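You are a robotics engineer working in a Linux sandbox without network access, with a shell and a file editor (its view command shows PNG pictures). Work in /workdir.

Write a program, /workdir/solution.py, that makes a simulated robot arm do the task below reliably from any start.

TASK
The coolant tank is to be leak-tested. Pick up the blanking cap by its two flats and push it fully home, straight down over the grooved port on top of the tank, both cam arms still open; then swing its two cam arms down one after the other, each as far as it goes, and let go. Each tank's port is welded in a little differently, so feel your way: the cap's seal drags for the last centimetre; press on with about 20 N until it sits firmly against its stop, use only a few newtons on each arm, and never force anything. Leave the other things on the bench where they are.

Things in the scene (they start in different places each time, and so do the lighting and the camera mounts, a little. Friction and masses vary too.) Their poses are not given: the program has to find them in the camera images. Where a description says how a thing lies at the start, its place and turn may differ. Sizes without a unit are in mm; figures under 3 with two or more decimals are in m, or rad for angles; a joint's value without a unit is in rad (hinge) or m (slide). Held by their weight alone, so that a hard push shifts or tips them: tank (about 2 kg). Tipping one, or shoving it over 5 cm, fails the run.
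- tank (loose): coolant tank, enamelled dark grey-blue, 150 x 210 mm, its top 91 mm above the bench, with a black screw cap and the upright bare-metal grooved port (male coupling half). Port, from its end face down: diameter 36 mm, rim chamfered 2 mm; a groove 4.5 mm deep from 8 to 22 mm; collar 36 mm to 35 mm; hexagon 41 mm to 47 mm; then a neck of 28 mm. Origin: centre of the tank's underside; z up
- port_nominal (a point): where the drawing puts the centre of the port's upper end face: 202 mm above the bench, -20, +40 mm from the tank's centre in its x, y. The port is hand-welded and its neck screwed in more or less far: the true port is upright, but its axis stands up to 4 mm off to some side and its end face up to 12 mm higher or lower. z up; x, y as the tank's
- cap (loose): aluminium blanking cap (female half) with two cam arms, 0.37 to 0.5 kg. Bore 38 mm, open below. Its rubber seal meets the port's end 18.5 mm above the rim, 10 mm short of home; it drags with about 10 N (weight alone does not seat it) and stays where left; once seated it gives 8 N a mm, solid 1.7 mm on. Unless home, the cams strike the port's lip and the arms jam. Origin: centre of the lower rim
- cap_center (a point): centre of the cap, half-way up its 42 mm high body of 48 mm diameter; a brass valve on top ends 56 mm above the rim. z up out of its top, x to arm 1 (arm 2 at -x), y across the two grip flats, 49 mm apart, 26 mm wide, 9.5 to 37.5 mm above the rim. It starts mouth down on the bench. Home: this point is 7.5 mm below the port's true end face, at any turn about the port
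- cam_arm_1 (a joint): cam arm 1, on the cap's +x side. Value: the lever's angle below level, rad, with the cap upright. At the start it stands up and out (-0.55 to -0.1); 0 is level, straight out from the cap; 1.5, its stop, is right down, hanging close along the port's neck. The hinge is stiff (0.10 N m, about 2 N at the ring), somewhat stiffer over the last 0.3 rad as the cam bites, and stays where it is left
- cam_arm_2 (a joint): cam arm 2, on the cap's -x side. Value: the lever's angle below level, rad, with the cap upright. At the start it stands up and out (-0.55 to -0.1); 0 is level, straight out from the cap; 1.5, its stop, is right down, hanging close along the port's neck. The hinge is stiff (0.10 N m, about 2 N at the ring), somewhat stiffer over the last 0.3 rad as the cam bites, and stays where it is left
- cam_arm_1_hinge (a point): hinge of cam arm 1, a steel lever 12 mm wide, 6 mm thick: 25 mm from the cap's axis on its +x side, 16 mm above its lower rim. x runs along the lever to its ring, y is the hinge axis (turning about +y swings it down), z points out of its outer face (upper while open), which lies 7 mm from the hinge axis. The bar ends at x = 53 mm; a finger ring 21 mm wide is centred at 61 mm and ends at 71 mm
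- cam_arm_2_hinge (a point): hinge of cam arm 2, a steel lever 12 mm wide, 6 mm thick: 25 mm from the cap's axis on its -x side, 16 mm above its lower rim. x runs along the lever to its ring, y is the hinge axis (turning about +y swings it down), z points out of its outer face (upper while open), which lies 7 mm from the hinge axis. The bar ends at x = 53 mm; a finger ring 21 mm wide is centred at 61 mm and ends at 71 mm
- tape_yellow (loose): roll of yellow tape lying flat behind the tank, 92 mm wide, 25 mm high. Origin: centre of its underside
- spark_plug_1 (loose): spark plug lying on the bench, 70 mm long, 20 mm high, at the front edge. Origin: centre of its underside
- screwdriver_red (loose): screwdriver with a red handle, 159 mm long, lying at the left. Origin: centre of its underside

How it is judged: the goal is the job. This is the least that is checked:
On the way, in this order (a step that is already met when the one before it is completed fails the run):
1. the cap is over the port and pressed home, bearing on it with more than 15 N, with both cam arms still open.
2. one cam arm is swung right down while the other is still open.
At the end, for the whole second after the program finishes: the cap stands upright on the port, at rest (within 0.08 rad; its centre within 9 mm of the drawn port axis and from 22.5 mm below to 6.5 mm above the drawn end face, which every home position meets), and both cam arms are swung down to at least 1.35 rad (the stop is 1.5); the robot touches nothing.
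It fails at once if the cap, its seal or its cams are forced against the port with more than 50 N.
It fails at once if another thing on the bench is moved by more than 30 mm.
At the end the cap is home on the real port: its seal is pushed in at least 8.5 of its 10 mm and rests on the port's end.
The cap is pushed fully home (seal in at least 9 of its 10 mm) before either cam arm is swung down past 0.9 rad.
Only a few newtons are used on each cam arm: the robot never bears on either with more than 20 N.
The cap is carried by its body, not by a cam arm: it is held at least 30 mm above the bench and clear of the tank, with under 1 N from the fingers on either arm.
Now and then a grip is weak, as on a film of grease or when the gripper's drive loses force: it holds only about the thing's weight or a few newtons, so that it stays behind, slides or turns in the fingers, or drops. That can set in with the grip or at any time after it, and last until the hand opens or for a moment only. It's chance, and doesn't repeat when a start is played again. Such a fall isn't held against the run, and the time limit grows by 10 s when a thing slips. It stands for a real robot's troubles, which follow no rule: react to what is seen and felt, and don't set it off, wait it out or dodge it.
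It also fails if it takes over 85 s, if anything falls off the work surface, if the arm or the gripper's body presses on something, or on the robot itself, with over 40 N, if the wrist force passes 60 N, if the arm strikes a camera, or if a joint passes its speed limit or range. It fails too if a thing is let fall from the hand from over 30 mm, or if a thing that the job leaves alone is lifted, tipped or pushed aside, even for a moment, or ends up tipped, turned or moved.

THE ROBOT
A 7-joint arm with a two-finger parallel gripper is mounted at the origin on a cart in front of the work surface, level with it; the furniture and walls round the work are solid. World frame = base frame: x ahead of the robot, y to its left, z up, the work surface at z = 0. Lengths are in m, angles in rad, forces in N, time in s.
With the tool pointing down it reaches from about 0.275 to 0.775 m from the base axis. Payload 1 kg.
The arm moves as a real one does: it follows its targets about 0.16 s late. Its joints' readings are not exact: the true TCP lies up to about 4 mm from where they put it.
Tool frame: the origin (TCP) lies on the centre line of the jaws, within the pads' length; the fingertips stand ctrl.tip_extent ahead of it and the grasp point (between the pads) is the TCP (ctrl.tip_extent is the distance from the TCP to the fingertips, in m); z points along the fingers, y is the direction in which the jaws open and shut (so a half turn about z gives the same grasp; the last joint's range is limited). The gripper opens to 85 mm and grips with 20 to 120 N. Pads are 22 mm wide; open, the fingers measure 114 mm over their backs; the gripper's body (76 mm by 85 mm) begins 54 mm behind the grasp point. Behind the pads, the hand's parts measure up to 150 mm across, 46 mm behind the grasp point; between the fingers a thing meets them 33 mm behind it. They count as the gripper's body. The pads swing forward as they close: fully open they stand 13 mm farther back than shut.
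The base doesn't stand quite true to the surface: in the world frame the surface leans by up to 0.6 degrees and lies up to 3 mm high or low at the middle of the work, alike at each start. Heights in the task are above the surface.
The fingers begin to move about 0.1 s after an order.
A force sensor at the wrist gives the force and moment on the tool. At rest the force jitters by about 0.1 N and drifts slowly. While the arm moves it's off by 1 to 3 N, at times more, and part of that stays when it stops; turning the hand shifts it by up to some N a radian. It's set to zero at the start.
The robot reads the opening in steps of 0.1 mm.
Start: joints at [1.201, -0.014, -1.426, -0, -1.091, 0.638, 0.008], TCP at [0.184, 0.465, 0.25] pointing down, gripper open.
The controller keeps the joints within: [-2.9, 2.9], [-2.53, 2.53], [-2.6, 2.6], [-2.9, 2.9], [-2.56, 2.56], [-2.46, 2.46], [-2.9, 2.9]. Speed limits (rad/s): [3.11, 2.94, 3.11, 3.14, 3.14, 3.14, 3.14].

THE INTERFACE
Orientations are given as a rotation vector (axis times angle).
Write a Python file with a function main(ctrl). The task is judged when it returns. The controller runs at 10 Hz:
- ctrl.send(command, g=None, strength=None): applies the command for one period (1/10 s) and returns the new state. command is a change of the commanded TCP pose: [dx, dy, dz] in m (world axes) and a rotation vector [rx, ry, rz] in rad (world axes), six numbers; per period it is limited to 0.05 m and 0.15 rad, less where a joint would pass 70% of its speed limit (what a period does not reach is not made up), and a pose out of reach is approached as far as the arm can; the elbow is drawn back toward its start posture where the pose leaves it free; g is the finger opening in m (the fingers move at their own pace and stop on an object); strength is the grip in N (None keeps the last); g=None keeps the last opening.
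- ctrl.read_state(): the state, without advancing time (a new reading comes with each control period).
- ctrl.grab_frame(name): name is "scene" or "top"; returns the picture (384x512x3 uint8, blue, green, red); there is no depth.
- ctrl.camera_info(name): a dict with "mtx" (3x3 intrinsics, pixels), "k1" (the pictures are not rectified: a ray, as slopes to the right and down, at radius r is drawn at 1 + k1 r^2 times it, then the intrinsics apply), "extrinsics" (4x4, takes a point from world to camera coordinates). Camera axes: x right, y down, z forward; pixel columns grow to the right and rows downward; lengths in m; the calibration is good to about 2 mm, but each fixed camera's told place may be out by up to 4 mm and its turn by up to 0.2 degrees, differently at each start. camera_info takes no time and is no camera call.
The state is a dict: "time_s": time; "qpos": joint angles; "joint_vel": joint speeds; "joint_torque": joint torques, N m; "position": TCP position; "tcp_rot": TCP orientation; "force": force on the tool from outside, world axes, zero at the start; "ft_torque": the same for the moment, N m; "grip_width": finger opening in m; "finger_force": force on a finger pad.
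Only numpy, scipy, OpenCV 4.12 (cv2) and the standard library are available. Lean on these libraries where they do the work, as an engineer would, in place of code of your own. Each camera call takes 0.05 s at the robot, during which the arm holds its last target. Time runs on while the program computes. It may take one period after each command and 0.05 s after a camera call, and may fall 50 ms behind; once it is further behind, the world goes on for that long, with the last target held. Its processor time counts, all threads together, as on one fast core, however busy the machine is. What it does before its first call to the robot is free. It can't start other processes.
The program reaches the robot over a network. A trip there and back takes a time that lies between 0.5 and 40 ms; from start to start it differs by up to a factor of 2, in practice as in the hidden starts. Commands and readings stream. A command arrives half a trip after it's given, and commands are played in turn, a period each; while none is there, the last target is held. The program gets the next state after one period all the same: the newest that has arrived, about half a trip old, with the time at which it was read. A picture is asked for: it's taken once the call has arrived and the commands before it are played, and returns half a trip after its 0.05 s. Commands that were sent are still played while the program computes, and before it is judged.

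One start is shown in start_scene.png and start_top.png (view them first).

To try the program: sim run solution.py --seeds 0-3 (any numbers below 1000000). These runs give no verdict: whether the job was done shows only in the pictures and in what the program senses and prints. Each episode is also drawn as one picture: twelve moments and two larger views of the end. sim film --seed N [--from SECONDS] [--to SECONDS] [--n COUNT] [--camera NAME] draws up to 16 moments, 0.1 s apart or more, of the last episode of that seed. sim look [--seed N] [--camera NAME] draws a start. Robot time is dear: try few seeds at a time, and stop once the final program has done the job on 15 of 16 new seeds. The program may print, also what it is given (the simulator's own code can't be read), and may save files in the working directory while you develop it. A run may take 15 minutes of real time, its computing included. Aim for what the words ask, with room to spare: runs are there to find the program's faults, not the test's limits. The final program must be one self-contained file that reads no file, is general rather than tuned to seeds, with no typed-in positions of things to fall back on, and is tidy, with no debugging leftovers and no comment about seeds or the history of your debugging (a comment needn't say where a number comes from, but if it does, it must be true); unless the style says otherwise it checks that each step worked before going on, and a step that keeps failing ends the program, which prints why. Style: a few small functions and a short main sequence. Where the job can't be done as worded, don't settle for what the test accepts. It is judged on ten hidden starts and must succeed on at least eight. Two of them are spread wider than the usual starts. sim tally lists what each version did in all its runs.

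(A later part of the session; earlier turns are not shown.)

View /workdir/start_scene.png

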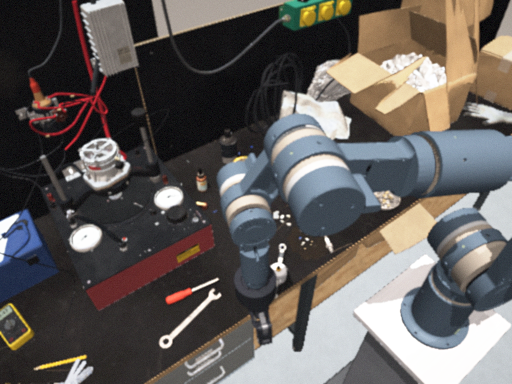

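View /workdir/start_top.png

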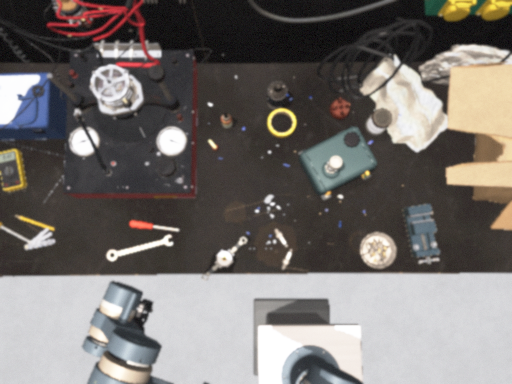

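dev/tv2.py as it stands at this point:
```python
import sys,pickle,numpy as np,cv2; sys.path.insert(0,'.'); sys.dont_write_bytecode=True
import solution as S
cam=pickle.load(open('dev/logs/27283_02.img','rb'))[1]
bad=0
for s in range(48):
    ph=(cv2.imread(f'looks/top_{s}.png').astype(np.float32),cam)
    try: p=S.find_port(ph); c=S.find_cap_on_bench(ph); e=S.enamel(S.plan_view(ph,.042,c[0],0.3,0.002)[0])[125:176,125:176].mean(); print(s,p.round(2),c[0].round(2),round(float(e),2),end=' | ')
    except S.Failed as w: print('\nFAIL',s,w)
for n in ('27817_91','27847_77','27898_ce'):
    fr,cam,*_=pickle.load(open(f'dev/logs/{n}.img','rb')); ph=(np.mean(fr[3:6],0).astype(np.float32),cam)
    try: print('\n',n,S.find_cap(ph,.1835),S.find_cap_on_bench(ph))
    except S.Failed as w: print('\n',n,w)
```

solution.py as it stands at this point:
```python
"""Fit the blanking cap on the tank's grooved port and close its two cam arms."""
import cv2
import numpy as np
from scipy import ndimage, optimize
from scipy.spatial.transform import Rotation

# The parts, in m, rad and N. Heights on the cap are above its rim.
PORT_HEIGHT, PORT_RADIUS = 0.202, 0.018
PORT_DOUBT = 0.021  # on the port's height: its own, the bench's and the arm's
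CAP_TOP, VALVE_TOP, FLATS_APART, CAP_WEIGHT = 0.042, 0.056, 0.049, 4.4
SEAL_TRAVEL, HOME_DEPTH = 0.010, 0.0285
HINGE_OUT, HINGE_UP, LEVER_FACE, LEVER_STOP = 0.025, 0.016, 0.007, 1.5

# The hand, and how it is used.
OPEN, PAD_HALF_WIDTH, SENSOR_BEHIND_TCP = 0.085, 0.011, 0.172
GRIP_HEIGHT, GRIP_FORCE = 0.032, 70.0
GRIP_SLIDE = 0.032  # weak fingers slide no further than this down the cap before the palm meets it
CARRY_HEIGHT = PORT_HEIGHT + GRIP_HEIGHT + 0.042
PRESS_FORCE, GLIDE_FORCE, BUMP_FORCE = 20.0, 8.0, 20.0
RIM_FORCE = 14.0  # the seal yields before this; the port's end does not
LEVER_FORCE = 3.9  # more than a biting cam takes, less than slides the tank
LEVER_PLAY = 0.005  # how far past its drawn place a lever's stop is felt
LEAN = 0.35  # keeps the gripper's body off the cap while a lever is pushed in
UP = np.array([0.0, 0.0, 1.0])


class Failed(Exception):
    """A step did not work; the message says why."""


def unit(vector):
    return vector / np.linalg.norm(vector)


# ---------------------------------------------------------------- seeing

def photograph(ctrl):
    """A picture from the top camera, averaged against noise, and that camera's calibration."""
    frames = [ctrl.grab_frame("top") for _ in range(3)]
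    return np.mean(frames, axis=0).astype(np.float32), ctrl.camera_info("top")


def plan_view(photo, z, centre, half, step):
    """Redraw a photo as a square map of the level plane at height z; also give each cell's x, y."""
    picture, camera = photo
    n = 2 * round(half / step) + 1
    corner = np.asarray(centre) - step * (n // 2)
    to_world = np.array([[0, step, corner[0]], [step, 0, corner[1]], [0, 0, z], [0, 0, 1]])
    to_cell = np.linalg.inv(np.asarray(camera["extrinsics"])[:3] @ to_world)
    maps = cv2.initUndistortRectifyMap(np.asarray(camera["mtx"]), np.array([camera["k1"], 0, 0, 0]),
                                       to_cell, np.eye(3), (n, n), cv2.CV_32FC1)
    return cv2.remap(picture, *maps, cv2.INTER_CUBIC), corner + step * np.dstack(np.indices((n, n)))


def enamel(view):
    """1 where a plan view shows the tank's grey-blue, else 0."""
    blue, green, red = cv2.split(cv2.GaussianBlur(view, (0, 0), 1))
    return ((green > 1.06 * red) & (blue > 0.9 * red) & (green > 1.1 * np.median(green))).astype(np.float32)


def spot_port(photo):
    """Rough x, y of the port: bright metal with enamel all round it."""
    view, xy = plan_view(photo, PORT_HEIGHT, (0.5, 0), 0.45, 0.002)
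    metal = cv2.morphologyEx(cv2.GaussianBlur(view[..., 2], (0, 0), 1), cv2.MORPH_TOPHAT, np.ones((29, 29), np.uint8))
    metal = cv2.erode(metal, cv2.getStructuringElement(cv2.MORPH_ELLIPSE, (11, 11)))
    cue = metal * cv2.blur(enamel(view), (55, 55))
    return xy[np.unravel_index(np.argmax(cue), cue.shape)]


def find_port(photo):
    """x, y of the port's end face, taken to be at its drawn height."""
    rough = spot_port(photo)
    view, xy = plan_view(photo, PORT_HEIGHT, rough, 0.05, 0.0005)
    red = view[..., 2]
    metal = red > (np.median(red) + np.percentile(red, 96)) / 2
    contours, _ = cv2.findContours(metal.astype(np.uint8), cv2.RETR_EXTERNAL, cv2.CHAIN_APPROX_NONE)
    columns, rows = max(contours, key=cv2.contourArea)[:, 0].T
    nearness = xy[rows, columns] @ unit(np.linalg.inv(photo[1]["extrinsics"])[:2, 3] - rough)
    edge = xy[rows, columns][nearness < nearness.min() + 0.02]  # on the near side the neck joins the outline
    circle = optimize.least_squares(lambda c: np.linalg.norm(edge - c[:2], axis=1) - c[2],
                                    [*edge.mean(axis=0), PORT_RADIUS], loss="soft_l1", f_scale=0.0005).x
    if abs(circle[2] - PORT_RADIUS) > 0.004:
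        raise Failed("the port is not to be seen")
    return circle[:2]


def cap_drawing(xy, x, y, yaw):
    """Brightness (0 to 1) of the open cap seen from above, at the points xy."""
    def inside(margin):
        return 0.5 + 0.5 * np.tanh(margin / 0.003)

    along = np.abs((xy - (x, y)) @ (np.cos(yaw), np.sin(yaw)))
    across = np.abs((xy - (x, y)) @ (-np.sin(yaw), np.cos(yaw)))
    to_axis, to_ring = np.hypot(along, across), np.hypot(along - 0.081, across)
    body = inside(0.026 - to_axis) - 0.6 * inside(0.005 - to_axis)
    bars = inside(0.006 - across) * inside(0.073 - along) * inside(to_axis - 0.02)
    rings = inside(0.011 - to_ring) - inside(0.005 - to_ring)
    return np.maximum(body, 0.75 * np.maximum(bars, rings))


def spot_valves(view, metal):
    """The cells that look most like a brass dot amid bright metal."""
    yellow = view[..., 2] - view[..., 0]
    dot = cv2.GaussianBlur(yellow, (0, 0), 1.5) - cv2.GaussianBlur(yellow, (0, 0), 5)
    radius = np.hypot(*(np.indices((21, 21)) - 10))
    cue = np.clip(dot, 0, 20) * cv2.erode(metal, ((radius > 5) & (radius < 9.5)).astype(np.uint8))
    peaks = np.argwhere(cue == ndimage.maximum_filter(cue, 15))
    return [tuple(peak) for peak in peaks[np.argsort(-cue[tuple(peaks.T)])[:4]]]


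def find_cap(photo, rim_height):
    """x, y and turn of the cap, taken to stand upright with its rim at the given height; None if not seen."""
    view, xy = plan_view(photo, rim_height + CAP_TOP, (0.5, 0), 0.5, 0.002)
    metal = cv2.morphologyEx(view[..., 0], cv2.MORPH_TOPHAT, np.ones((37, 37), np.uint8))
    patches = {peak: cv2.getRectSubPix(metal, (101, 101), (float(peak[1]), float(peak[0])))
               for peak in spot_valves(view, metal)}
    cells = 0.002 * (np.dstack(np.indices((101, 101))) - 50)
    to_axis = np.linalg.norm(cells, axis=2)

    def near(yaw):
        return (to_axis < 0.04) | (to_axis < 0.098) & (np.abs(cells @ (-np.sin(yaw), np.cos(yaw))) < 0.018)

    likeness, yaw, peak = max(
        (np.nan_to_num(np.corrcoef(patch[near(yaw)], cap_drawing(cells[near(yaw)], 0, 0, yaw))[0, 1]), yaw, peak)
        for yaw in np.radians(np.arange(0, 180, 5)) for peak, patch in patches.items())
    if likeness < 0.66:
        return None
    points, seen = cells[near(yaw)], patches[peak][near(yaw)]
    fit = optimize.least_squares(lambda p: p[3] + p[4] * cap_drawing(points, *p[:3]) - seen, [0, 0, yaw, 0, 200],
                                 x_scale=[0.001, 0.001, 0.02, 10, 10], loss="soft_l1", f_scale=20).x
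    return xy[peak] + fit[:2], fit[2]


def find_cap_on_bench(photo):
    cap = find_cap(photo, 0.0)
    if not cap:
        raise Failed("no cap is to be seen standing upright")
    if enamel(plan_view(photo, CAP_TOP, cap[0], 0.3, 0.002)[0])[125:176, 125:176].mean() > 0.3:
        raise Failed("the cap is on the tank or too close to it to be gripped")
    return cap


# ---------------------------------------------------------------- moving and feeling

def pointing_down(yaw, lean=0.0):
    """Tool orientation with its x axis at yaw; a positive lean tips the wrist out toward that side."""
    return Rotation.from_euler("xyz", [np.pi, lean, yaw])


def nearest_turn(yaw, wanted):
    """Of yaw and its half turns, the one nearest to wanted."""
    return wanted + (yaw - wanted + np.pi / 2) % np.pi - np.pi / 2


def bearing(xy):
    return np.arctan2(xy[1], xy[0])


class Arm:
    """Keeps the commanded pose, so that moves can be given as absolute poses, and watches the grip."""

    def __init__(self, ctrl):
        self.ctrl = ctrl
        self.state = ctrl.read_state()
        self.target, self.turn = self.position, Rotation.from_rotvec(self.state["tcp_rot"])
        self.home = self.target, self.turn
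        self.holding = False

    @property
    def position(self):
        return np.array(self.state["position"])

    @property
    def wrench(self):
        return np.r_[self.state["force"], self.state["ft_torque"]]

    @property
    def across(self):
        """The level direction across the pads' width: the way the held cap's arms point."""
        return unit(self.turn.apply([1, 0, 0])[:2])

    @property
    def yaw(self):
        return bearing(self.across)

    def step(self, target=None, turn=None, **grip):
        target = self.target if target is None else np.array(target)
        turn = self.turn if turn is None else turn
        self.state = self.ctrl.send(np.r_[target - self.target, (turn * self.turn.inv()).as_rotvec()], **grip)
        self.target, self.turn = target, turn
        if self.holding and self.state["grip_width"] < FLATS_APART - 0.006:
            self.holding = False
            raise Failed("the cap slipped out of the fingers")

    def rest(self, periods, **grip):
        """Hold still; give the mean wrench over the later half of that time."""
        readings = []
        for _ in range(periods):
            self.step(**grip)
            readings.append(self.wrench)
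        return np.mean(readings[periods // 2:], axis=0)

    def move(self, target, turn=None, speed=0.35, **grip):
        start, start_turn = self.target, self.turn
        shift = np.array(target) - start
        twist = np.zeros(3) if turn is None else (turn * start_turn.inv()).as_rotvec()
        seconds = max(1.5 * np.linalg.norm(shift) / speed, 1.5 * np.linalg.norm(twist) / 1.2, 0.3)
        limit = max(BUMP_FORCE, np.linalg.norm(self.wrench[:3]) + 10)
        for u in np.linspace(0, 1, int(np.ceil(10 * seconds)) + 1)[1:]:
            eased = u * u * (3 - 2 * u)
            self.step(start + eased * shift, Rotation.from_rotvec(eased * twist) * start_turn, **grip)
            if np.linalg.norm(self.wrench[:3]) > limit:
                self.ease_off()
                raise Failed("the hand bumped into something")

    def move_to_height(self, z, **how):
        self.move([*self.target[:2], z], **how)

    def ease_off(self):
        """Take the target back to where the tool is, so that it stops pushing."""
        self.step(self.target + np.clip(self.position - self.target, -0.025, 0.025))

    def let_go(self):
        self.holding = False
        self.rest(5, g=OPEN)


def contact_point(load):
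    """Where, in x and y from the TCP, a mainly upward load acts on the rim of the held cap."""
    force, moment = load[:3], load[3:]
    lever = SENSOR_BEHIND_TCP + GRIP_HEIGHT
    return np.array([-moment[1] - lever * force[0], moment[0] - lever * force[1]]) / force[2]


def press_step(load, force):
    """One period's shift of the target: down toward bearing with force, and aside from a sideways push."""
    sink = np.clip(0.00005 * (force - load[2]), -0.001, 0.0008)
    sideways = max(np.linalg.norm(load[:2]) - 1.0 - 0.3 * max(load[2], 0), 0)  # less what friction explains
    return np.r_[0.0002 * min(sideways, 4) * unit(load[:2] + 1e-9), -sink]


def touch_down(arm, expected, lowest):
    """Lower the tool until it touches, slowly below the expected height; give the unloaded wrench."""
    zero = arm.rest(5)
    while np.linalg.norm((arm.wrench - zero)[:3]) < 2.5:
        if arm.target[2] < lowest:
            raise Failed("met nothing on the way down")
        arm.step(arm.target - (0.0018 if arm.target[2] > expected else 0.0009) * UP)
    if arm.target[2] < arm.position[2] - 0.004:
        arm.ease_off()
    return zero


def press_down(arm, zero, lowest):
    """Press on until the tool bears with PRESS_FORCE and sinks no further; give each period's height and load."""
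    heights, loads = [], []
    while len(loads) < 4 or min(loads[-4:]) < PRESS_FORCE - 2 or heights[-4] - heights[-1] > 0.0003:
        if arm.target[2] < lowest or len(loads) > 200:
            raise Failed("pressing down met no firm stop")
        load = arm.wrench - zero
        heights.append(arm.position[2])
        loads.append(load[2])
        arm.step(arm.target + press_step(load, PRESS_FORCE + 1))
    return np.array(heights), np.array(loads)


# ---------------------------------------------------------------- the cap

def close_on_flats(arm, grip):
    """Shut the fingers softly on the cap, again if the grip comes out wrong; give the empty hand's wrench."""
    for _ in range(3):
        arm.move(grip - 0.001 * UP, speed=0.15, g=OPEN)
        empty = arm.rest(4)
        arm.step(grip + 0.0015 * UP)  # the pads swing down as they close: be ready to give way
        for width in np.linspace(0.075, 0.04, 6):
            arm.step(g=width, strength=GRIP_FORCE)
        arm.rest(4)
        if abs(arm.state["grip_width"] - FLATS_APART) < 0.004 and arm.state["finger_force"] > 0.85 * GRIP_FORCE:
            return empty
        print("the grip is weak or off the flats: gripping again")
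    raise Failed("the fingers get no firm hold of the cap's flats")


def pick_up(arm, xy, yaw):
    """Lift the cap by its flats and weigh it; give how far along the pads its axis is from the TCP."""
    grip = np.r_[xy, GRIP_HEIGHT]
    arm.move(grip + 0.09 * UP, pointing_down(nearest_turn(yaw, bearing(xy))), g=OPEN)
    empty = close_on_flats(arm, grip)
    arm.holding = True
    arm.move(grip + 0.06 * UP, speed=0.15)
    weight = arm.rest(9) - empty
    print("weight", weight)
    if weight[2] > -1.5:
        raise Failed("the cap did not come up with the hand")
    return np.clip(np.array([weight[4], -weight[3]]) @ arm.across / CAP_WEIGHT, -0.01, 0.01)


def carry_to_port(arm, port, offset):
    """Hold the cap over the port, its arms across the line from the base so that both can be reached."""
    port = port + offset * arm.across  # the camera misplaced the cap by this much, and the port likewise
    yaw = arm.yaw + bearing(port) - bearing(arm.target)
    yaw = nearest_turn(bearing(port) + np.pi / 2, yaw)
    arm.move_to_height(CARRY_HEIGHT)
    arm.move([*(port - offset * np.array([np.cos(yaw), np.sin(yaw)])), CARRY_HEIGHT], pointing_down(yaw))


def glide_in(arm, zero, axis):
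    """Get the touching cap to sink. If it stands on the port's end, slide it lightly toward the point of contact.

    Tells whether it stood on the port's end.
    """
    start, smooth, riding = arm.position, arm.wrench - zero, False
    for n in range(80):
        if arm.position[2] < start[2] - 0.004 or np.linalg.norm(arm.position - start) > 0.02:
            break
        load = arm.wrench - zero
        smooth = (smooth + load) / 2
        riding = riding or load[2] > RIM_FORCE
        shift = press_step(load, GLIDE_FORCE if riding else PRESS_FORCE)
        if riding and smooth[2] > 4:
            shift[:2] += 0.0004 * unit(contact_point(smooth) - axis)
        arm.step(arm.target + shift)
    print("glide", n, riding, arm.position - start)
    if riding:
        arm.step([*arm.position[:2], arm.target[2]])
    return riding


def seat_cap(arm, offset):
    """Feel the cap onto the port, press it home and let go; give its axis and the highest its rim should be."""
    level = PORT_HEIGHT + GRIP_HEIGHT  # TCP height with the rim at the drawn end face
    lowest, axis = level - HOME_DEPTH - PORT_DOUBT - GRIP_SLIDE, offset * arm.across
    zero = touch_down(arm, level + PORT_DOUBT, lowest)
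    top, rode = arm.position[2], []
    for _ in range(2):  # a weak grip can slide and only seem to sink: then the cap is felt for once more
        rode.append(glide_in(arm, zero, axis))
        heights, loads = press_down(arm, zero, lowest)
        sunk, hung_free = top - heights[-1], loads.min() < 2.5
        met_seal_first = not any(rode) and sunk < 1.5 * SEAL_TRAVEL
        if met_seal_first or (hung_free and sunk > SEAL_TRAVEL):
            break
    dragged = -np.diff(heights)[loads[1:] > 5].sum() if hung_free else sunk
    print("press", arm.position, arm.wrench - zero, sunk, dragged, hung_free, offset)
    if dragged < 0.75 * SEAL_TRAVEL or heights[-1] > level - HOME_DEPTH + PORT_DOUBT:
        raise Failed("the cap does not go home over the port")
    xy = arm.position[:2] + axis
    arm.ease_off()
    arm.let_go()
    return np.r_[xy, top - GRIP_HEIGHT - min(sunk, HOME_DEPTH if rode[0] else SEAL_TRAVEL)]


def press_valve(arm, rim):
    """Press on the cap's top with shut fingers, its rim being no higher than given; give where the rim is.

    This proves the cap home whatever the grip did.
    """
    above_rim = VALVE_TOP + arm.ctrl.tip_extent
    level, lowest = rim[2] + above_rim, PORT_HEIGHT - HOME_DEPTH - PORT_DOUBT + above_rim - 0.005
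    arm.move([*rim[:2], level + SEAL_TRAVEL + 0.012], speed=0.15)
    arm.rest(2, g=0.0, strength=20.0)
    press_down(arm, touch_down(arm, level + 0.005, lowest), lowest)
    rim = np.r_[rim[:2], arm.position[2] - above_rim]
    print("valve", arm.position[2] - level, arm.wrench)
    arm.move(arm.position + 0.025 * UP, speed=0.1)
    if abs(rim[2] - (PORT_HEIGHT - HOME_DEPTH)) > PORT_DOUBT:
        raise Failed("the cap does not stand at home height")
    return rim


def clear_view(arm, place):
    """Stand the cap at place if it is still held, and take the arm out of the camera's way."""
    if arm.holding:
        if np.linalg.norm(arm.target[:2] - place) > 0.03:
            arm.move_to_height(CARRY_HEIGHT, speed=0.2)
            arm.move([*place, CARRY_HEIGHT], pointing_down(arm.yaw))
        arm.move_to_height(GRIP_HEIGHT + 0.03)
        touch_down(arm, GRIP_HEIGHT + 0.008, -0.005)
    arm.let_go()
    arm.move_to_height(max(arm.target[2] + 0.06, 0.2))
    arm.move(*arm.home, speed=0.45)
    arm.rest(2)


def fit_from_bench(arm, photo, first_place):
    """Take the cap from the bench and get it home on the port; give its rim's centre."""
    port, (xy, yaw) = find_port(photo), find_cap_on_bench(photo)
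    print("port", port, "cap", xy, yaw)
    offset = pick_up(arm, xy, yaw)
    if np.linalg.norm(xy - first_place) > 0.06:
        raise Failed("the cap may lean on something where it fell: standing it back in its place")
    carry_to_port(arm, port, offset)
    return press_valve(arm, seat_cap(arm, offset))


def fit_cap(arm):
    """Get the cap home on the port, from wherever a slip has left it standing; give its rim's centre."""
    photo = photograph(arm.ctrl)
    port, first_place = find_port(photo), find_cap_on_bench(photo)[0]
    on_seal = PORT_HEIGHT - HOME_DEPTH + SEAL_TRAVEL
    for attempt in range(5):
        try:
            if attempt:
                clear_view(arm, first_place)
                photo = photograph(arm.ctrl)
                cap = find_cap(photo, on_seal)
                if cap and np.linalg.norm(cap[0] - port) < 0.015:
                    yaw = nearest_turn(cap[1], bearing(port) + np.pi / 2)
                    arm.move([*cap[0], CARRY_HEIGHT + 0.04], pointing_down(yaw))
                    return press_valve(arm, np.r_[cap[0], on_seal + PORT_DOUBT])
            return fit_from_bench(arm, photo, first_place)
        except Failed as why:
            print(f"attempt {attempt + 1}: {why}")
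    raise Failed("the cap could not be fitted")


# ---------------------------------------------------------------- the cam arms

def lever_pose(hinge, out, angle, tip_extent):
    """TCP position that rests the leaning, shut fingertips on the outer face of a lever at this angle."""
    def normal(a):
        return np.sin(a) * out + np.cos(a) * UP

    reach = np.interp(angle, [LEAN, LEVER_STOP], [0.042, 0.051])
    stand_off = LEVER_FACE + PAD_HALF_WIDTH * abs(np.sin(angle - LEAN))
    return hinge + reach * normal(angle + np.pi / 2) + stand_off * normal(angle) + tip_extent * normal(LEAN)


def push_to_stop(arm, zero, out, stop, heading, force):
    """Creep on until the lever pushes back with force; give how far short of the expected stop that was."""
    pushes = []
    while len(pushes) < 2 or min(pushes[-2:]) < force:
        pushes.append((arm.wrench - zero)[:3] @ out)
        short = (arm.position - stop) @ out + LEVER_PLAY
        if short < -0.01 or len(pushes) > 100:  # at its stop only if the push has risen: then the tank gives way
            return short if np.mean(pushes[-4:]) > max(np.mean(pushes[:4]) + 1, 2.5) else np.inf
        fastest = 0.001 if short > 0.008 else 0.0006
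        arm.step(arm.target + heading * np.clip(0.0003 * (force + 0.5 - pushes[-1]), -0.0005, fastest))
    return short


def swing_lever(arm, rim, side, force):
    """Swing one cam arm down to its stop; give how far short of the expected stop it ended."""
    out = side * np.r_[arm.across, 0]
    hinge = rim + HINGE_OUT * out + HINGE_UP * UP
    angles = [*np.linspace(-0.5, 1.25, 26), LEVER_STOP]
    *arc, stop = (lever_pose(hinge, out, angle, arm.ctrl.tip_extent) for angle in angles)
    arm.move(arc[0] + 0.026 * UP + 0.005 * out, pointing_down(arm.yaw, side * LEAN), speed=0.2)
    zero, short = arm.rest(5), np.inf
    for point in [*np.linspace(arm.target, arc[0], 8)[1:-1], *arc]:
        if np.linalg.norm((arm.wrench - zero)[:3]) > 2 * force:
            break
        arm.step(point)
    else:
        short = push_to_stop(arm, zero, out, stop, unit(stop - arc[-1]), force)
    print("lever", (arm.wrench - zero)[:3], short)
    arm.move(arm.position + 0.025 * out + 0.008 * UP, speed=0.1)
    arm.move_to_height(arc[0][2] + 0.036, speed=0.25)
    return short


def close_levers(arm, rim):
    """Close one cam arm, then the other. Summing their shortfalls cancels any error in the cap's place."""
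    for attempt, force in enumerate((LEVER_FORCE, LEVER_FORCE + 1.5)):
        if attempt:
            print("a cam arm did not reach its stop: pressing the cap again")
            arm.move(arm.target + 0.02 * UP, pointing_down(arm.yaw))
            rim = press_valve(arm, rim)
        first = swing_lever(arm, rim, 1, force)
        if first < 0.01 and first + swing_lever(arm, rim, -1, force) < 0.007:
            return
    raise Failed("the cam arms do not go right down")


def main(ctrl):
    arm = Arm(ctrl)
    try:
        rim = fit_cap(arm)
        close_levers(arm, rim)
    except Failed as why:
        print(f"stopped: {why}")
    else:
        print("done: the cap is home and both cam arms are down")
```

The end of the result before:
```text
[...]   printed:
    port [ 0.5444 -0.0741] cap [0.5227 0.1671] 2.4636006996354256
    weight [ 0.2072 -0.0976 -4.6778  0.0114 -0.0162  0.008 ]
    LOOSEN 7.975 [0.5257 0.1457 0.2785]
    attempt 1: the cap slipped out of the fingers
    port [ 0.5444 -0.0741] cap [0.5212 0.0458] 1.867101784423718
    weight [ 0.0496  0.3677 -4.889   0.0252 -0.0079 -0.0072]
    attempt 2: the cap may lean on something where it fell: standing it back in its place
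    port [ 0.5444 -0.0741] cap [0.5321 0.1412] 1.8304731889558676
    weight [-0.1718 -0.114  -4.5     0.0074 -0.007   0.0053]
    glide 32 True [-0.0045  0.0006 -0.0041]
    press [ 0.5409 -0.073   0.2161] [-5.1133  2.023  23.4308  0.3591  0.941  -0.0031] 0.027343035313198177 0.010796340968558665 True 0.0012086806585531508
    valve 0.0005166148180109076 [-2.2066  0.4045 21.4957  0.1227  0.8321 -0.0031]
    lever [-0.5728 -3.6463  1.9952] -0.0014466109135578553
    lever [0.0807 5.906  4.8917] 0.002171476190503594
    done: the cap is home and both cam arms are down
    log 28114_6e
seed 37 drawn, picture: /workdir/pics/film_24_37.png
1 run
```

```bash
cd /workdir; python3 - <<'E'
s=open('solution.py').read()
def rep(a,b):
    global s
    assert s.count(a)==1,(a,s.count(a)); s=s.replace(a,b)
def swap(a,b,new):
    global s
    i=s.index(a); j=s.index(b) if b else len(s); s=s[:i]+new+s[j:]
swap('def find_cap_on_bench','# ---------------------------------------------------------------- moving','''def find_cap_on_bench(photo):
    cap = find_cap(photo, 0.0)
    if not cap:
        raise Failed("no cap is to be seen standing upright")
    return cap


def amid_enamel(photo, centre):
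    view, xy = plan_view(photo, CAP_TOP, centre, 0.3, 0.002)
    return enamel(view)[np.linalg.norm(xy - centre, axis=2) < 0.055].mean() > 0.3


''')
rep('''        self.holding = False

    @property
    def position''','''        self.holding = False
        self.trace = []  # height and upward force, period by period

    @property
    def position''')
rep('''        self.target, self.turn = target, turn
''','''        self.target, self.turn = target, turn
        self.trace.append((self.position[2], self.wrench[2]))
''')
swap('def press_down','# ---------------------------------------------------------------- the cap','''def press_down(arm, zero, lowest):
    """Press on until the tool bears with PRESS_FORCE and sinks no further."""
    for _ in range(200):
        arm.step(arm.target + press_step(arm.wrench - zero, PRESS_FORCE + 1))
        heights, forces = np.transpose(arm.trace[-4:])
        if forces.min() - zero[2] > PRESS_FORCE - 2 and heights[0] - heights[-1] < 0.0003:
            return
        if arm.target[2] < lowest:
            break
    raise Failed("pressing down met no firm stop")


''')
rep("    for n in range(80):","    for _ in range(80):")
rep('''    print("glide", n, riding, arm.position - start)
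''','')
rep('''    print("weight", weight)
''','')
swap('def seat_cap','def press_valve','''def travel_felt(trace, zero):
    """How far the cap sank hanging free, and how far it was dragged over the last stretch, as by the seal."""
    heights, forces = np.transpose(trace)
    drops, loads, last_stretch = -np.diff(heights), forces[1:] - zero[2], heights[1:] < heights[-1] + 1.3 * SEAL_TRAVEL
    return drops[loads < 2.5].sum(), drops[(loads > 5) & last_stretch].sum()


def seat_cap(arm, offset):
    """Feel the cap onto the port, press it home and let go; give its axis and the highest its rim should be."""
    level = PORT_HEIGHT + GRIP_HEIGHT  # TCP height with the rim at the drawn end face
    lowest, axis = level - HOME_DEPTH - PORT_DOUBT - GRIP_SLIDE, offset * arm.across
    zero = touch_down(arm, level + PORT_DOUBT, lowest)
    top, since, rode = arm.position[2], len(arm.trace) - 1, []
    for _ in range(2):  # weak fingers sliding down the cap feel like the seal: in doubt, feel for the port again
        rode.append(glide_in(arm, zero, axis))
        press_down(arm, zero, lowest)
        sunk, (free, dragged) = top - arm.position[2], travel_felt(arm.trace[since:], zero)
        seal_felt, met_seal_first = dragged > 0.75 * SEAL_TRAVEL, not any(rode) and sunk < 1.5 * SEAL_TRAVEL
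        if seal_felt and (free > 0.005 or met_seal_first):
            break
    if not seal_felt or arm.position[2] > level - HOME_DEPTH + PORT_DOUBT:
        raise Failed("the cap does not go home over the port")
    print(f"cap seated with {arm.wrench[2] - zero[2]:.0f} N after {1000 * dragged:.1f} mm of drag")
    xy = arm.position[:2] + axis
    arm.ease_off()
    arm.let_go()
    return np.r_[xy, top - GRIP_HEIGHT - min(sunk, HOME_DEPTH if rode[0] else SEAL_TRAVEL)]


''')
rep('''    print("valve", arm.position[2] - level, arm.wrench)
''','')
rep('''    print("port", port, "cap", xy, yaw)
    offset = pick_up(arm, xy, yaw)
    if np.linalg.norm(xy - first_place) > 0.06:
''','''    strayed = np.linalg.norm(xy - first_place) > 0.06
    if strayed and amid_enamel(photo, xy):
        raise Failed("the cap has fallen on the tank, where the hand has no room")
    offset = pick_up(arm, xy, yaw)
    if strayed:
''')
rep('''    print("lever", (arm.wrench - zero)[:3], short)
''','''    print(f"cam arm pushed with {(arm.wrench - zero)[:3] @ out:.1f} N to {1000 * short:+.1f} mm from its expected stop")
''')
rep("0.001 if short > 0.008 else 0.0006","0.001 if short > 0.008 else 0.0005")
open('solution.py','w').write(s)
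E
cat solution.py | sed -n '135,460p'; awk 'length>120' solution.py
```

```bash
cd /workdir; for s in $(seq 48 147); do f=$(sim look --seed $s --camera top | sed 's/picture: //'); mv $f looks/top_$s.png; done
cat > dev/tv3.py <<'E'
import sys,pickle,numpy as np,cv2; sys.path.insert(0,'.'); sys.dont_write_bytecode=True
import solution as S
cam=pickle.load(open('dev/logs/27283_02.img','rb'))[1]
rng=np.random.default_rng(0); A=[];P=[];C=[];E=[]
for s in range(148):
    im=cv2.imread(f'looks/top_{s}.png').astype(np.float32); ph=(im,cam)
    try: p=S.find_port(ph); c=S.find_cap_on_bench(ph)
    except S.Failed as w: print('FAIL',s,w); continue
    P.append([s,*p]);C.append([s,*c[0]])
    if s>=48:
        v,_=S.plan_view(ph,.202,p,0.04,0.001); v=np.clip(v,0,255).astype(np.uint8); cv2.circle(v,(40,40),18,(0,0,255),1)
        w,_=S.plan_view(ph,.042,c[0],0.1,0.0025); w=np.clip(w,0,255).astype(np.uint8); d=np.array([np.sin(c[1]),np.cos(c[1])])*38; cv2.line(w,tuple((40+d).astype(int)),tuple((40-d).astype(int)),(0,0,255)); A.append(np.hstack([v,w]))
    for k in range(2):
        g=[0.6,1.3][k]*rng.uniform(0.95,1.05,3); q=(np.clip(im*g+rng.normal(0,2,im.shape),0,255).astype(np.float32),cam)
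        try:
            p2=S.find_port(q); c2=S.find_cap_on_bench(q); e=(np.linalg.norm(p2-p)*1e3,np.linalg.norm(c2[0]-c[0])*1e3); E.append(e)
            if max(e)>2.5: print('off',s,g.round(2),e)
        except S.Failed as w: print('perturbed FAIL',s,g.round(2),w)
cv2.imwrite('/tmp/a.png',np.vstack([np.hstack(A[i*10:i*10+10]) for i in range(len(A)//10)]))
P=np.array(P);C=np.array(C); print(np.max(E,0))
for X in(P,C): print([X[f(X[:,k])].round(3) for k in(1,2) for f in(np.argmin,np.argmax)])
E
python3 dev/tv3.py
```

View /tmp/a.png

```text
    cap = find_cap(photo, 0.0)
    if not cap:
        raise Failed("no cap is to be seen standing upright")
    return cap


def amid_enamel(photo, centre):
    view, xy = plan_view(photo, CAP_TOP, centre, 0.3, 0.002)
    return enamel(view)[np.linalg.norm(xy - centre, axis=2) < 0.055].mean() > 0.3


# ---------------------------------------------------------------- moving and feeling

def pointing_down(yaw, lean=0.0):
    """Tool orientation with its x axis at yaw; a positive lean tips the wrist out toward that side."""
    return Rotation.from_euler("xyz", [np.pi, lean, yaw])


def nearest_turn(yaw, wanted):
    """Of yaw and its half turns, the one nearest to wanted."""
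    return wanted + (yaw - wanted + np.pi / 2) % np.pi - np.pi / 2


def bearing(xy):
    return np.arctan2(xy[1], xy[0])


class Arm:
    """Keeps the commanded pose, so that moves can be given as absolute poses, and watches the grip."""

    def __init__(self, ctrl):
        self.ctrl = ctrl
        self.state = ctrl.read_state()
        self.target, self.turn = self.position, Rotation.from_rotvec(self.state["tcp_rot"])
        self.home = self.target, self.turn
        self.holding = False
        self.trace = []  # height and upward force, period by period

    @property
    def position(self):
        return np.array(self.state["position"])

    @property
    def wrench(self):
        return np.r_[self.state["force"], self.state["ft_torque"]]

    @property
    def across(self):
        """The level direction across the pads' width: the way the held cap's arms point."""
        return unit(self.turn.apply([1, 0, 0])[:2])

    @property
    def yaw(self):
        return bearing(self.across)

    def step(self, target=None, turn=None, **grip):
        target = self.target if target is None else np.array(target)
        turn = self.turn if turn is None else turn
        self.state = self.ctrl.send(np.r_[target - self.target, (turn * self.turn.inv()).as_rotvec()], **grip)
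        self.target, self.turn = target, turn
        self.trace.append((self.position[2], self.wrench[2]))
        if self.holding and self.state["grip_width"] < FLATS_APART - 0.006:
            self.holding = False
            raise Failed("the cap slipped out of the fingers")

    def rest(self, periods, **grip):
        """Hold still; give the mean wrench over the later half of that time."""
        readings = []
        for _ in range(periods):
            self.step(**grip)
            readings.append(self.wrench)
        return np.mean(readings[periods // 2:], axis=0)

    def move(self, target, turn=None, speed=0.35, **grip):
        start, start_turn = self.target, self.turn
        shift = np.array(target) - start
        twist = np.zeros(3) if turn is None else (turn * start_turn.inv()).as_rotvec()
        seconds = max(1.5 * np.linalg.norm(shift) / speed, 1.5 * np.linalg.norm(twist) / 1.2, 0.3)
        limit = max(BUMP_FORCE, np.linalg.norm(self.wrench[:3]) + 10)
        for u in np.linspace(0, 1, int(np.ceil(10 * seconds)) + 1)[1:]:
            eased = u * u * (3 - 2 * u)
            self.step(start + eased * shift, Rotation.from_rotvec(eased * twist) * start_turn, **grip)
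            if np.linalg.norm(self.wrench[:3]) > limit:
                self.ease_off()
                raise Failed("the hand bumped into something")

    def move_to_height(self, z, **how):
        self.move([*self.target[:2], z], **how)

    def ease_off(self):
        """Take the target back to where the tool is, so that it stops pushing."""
        self.step(self.target + np.clip(self.position - self.target, -0.025, 0.025))

    def let_go(self):
        self.holding = False
        self.rest(5, g=OPEN)


def contact_point(load):
    """Where, in x and y from the TCP, a mainly upward load acts on the rim of the held cap."""
    force, moment = load[:3], load[3:]
    lever = SENSOR_BEHIND_TCP + GRIP_HEIGHT
    return np.array([-moment[1] - lever * force[0], moment[0] - lever * force[1]]) / force[2]


def press_step(load, force):
    """One period's shift of the target: down toward bearing with force, and aside from a sideways push."""
    sink = np.clip(0.00005 * (force - load[2]), -0.001, 0.0008)
    sideways = max(np.linalg.norm(load[:2]) - 1.0 - 0.3 * max(load[2], 0), 0)  # less what friction explains
    return np.r_[0.0002 * min(sideways, 4) * unit(load[:2] + 1e-9), -sink]


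def touch_down(arm, expected, lowest):
    """Lower the tool until it touches, slowly below the expected height; give the unloaded wrench."""
    zero = arm.rest(5)
    while np.linalg.norm((arm.wrench - zero)[:3]) < 2.5:
        if arm.target[2] < lowest:
            raise Failed("met nothing on the way down")
        arm.step(arm.target - (0.0018 if arm.target[2] > expected else 0.0009) * UP)
    if arm.target[2] < arm.position[2] - 0.004:
        arm.ease_off()
    return zero


def press_down(arm, zero, lowest):
    """Press on until the tool bears with PRESS_FORCE and sinks no further."""
    for _ in range(200):
        arm.step(arm.target + press_step(arm.wrench - zero, PRESS_FORCE + 1))
        heights, forces = np.transpose(arm.trace[-4:])
        if forces.min() - zero[2] > PRESS_FORCE - 2 and heights[0] - heights[-1] < 0.0003:
            return
        if arm.target[2] < lowest:
            break
    raise Failed("pressing down met no firm stop")


# ---------------------------------------------------------------- the cap

def close_on_flats(arm, grip):
    """Shut the fingers softly on the cap, again if the grip comes out wrong; give the empty hand's wrench."""
    for _ in range(3):
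        arm.move(grip - 0.001 * UP, speed=0.15, g=OPEN)
        empty = arm.rest(4)
        arm.step(grip + 0.0015 * UP)  # the pads swing down as they close: be ready to give way
        for width in np.linspace(0.075, 0.04, 6):
            arm.step(g=width, strength=GRIP_FORCE)
        arm.rest(4)
        if abs(arm.state["grip_width"] - FLATS_APART) < 0.004 and arm.state["finger_force"] > 0.85 * GRIP_FORCE:
            return empty
        print("the grip is weak or off the flats: gripping again")
    raise Failed("the fingers get no firm hold of the cap's flats")


def pick_up(arm, xy, yaw):
    """Lift the cap by its flats and weigh it; give how far along the pads its axis is from the TCP."""
    grip = np.r_[xy, GRIP_HEIGHT]
    arm.move(grip + 0.09 * UP, pointing_down(nearest_turn(yaw, bearing(xy))), g=OPEN)
    empty = close_on_flats(arm, grip)
    arm.holding = True
    arm.move(grip + 0.06 * UP, speed=0.15)
    weight = arm.rest(9) - empty
    if weight[2] > -1.5:
        raise Failed("the cap did not come up with the hand")
    return np.clip(np.array([weight[4], -weight[3]]) @ arm.across / CAP_WEIGHT, -0.01, 0.01)


def carry_to_port(arm, port, offset):
    """Hold the cap over the port, its arms across the line from the base so that both can be reached."""
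    port = port + offset * arm.across  # the camera misplaced the cap by this much, and the port likewise
    yaw = arm.yaw + bearing(port) - bearing(arm.target)
    yaw = nearest_turn(bearing(port) + np.pi / 2, yaw)
    arm.move_to_height(CARRY_HEIGHT)
    arm.move([*(port - offset * np.array([np.cos(yaw), np.sin(yaw)])), CARRY_HEIGHT], pointing_down(yaw))


def glide_in(arm, zero, axis):
    """Get the touching cap to sink. If it stands on the port's end, slide it lightly toward the point of contact.

    Tells whether it stood on the port's end.
    """
    start, smooth, riding = arm.position, arm.wrench - zero, False
    for _ in range(80):
        if arm.position[2] < start[2] - 0.004 or np.linalg.norm(arm.position - start) > 0.02:
            break
        load = arm.wrench - zero
        smooth = (smooth + load) / 2
        riding = riding or load[2] > RIM_FORCE
        shift = press_step(load, GLIDE_FORCE if riding else PRESS_FORCE)
        if riding and smooth[2] > 4:
            shift[:2] += 0.0004 * unit(contact_point(smooth) - axis)
        arm.step(arm.target + shift)
    if riding:
        arm.step([*arm.position[:2], arm.target[2]])
    return riding


def travel_felt(trace, zero):
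    """How far the cap sank hanging free, and how far it was dragged over the last stretch, as by the seal."""
    heights, forces = np.transpose(trace)
    drops, loads, last_stretch = -np.diff(heights), forces[1:] - zero[2], heights[1:] < heights[-1] + 1.3 * SEAL_TRAVEL
    return drops[loads < 2.5].sum(), drops[(loads > 5) & last_stretch].sum()


def seat_cap(arm, offset):
    """Feel the cap onto the port, press it home and let go; give its axis and the highest its rim should be."""
    level = PORT_HEIGHT + GRIP_HEIGHT  # TCP height with the rim at the drawn end face
    lowest, axis = level - HOME_DEPTH - PORT_DOUBT - GRIP_SLIDE, offset * arm.across
    zero = touch_down(arm, level + PORT_DOUBT, lowest)
    top, since, rode = arm.position[2], len(arm.trace) - 1, []
    for _ in range(2):  # weak fingers sliding down the cap feel like the seal: in doubt, feel for the port again
        rode.append(glide_in(arm, zero, axis))
        press_down(arm, zero, lowest)
        sunk, (free, dragged) = top - arm.position[2], travel_felt(arm.trace[since:], zero)
        seal_felt, met_seal_first = dragged > 0.75 * SEAL_TRAVEL, not any(rode) and sunk < 1.5 * SEAL_TRAVEL
        if seal_felt and (free > 0.005 or met_seal_first):
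            break
    if not seal_felt or arm.position[2] > level - HOME_DEPTH + PORT_DOUBT:
        raise Failed("the cap does not go home over the port")
    print(f"cap seated with {arm.wrench[2] - zero[2]:.0f} N after {1000 * dragged:.1f} mm of drag")
    xy = arm.position[:2] + axis
    arm.ease_off()
    arm.let_go()
    return np.r_[xy, top - GRIP_HEIGHT - min(sunk, HOME_DEPTH if rode[0] else SEAL_TRAVEL)]


def press_valve(arm, rim):
    """Press on the cap's top with shut fingers, its rim being no higher than given; give where the rim is.

    This proves the cap home whatever the grip did.
    """
    above_rim = VALVE_TOP + arm.ctrl.tip_extent
    level, lowest = rim[2] + above_rim, PORT_HEIGHT - HOME_DEPTH - PORT_DOUBT + above_rim - 0.005
    arm.move([*rim[:2], level + SEAL_TRAVEL + 0.012], speed=0.15)
    arm.rest(2, g=0.0, strength=20.0)
    press_down(arm, touch_down(arm, level + 0.005, lowest), lowest)
    rim = np.r_[rim[:2], arm.position[2] - above_rim]
    arm.move(arm.position + 0.025 * UP, speed=0.1)
    if abs(rim[2] - (PORT_HEIGHT - HOME_DEPTH)) > PORT_DOUBT:
        raise Failed("the cap does not stand at home height")
    return rim


def clear_view(arm, place):
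    """Stand the cap at place if it is still held, and take the arm out of the camera's way."""
    if arm.holding:
        if np.linalg.norm(arm.target[:2] - place) > 0.03:
            arm.move_to_height(CARRY_HEIGHT, speed=0.2)
            arm.move([*place, CARRY_HEIGHT], pointing_down(arm.yaw))
        arm.move_to_height(GRIP_HEIGHT + 0.03)
        touch_down(arm, GRIP_HEIGHT + 0.008, -0.005)
    arm.let_go()
    arm.move_to_height(max(arm.target[2] + 0.06, 0.2))
    arm.move(*arm.home, speed=0.45)
    arm.rest(2)


def fit_from_bench(arm, photo, first_place):
    """Take the cap from the bench and get it home on the port; give its rim's centre."""
    port, (xy, yaw) = find_port(photo), find_cap_on_bench(photo)
    strayed = np.linalg.norm(xy - first_place) > 0.06
    if strayed and amid_enamel(photo, xy):
        raise Failed("the cap has fallen on the tank, where the hand has no room")
    offset = pick_up(arm, xy, yaw)
    if strayed:
        raise Failed("the cap may lean on something where it fell: standing it back in its place")
    carry_to_port(arm, port, offset)
    return press_valve(arm, seat_cap(arm, offset))


def fit_cap(arm):
    """Get the cap home on the port, from wherever a slip has left it standing; give its rim's centre."""
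    photo = photograph(arm.ctrl)
    port, first_place = find_port(photo), find_cap_on_bench(photo)[0]
    on_seal = PORT_HEIGHT - HOME_DEPTH + SEAL_TRAVEL
    for attempt in range(5):
        try:
            if attempt:
                clear_view(arm, first_place)
                photo = photograph(arm.ctrl)
                cap = find_cap(photo, on_seal)
                if cap and np.linalg.norm(cap[0] - port) < 0.015:
                    yaw = nearest_turn(cap[1], bearing(port) + np.pi / 2)
                    arm.move([*cap[0], CARRY_HEIGHT + 0.04], pointing_down(yaw))
                    return press_valve(arm, np.r_[cap[0], on_seal + PORT_DOUBT])
            return fit_from_bench(arm, photo, first_place)
        except Failed as why:
            print(f"attempt {attempt + 1}: {why}")
    raise Failed("the cap could not be fitted")


# ---------------------------------------------------------------- the cam arms

def lever_pose(hinge, out, angle, tip_extent):
    """TCP position that rests the leaning, shut fingertips on the outer face of a lever at this angle."""
    def normal(a):
        return np.sin(a) * out + np.cos(a) * UP

    reach = np.interp(angle, [LEAN, LEVER_STOP], [0.042, 0.051])
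    stand_off = LEVER_FACE + PAD_HALF_WIDTH * abs(np.sin(angle - LEAN))
    return hinge + reach * normal(angle + np.pi / 2) + stand_off * normal(angle) + tip_extent * normal(LEAN)


def push_to_stop(arm, zero, out, stop, heading, force):
    """Creep on until the lever pushes back with force; give how far short of the expected stop that was."""
    pushes = []
    while len(pushes) < 2 or min(pushes[-2:]) < force:
        pushes.append((arm.wrench - zero)[:3] @ out)
        short = (arm.position - stop) @ out + LEVER_PLAY
        if short < -0.01 or len(pushes) > 100:  # at its stop only if the push has risen: then the tank gives way
            return short if np.mean(pushes[-4:]) > max(np.mean(pushes[:4]) + 1, 2.5) else np.inf
        fastest = 0.001 if short > 0.008 else 0.0005
        arm.step(arm.target + heading * np.clip(0.0003 * (force + 0.5 - pushes[-1]), -0.0005, fastest))
    return short


def swing_lever(arm, rim, side, force):
    """Swing one cam arm down to its stop; give how far short of the expected stop it ended."""
    out = side * np.r_[arm.across, 0]
    hinge = rim + HINGE_OUT * out + HINGE_UP * UP
    angles = [*np.linspace(-0.5, 1.25, 26), LEVER_STOP]
    *arc, stop = (lever_pose(hinge, out, angle, arm.ctrl.tip_extent) for angle in angles)
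    arm.move(arc[0] + 0.026 * UP + 0.005 * out, pointing_down(arm.yaw, side * LEAN), speed=0.2)
    zero, short = arm.rest(5), np.inf
    for point in [*np.linspace(arm.target, arc[0], 8)[1:-1], *arc]:
        if np.linalg.norm((arm.wrench - zero)[:3]) > 2 * force:
            break
```

```text
perturbed FAIL 31 [1.27 1.33 1.34] the port is not to be seen
off 98 [1.28 1.24 1.36] (np.float64(3.8418213863822017), np.float64(0.042487499805359256))
perturbed FAIL 130 [1.36 1.36 1.3 ] the port is not to be seen
[3.84182139 1.44286711]
[array([ 7.00e+01,  4.62e-01, -2.10e-02]), array([ 2.   ,  0.685, -0.043]), array([17.   ,  0.64 , -0.206]), array([141.   ,   0.612,   0.156])]
[array([133.   ,   0.346,   0.289]), array([146.   ,   0.593,   0.198]), array([16.   ,  0.542,  0.105]), array([97.   ,  0.364,  0.405])]
```

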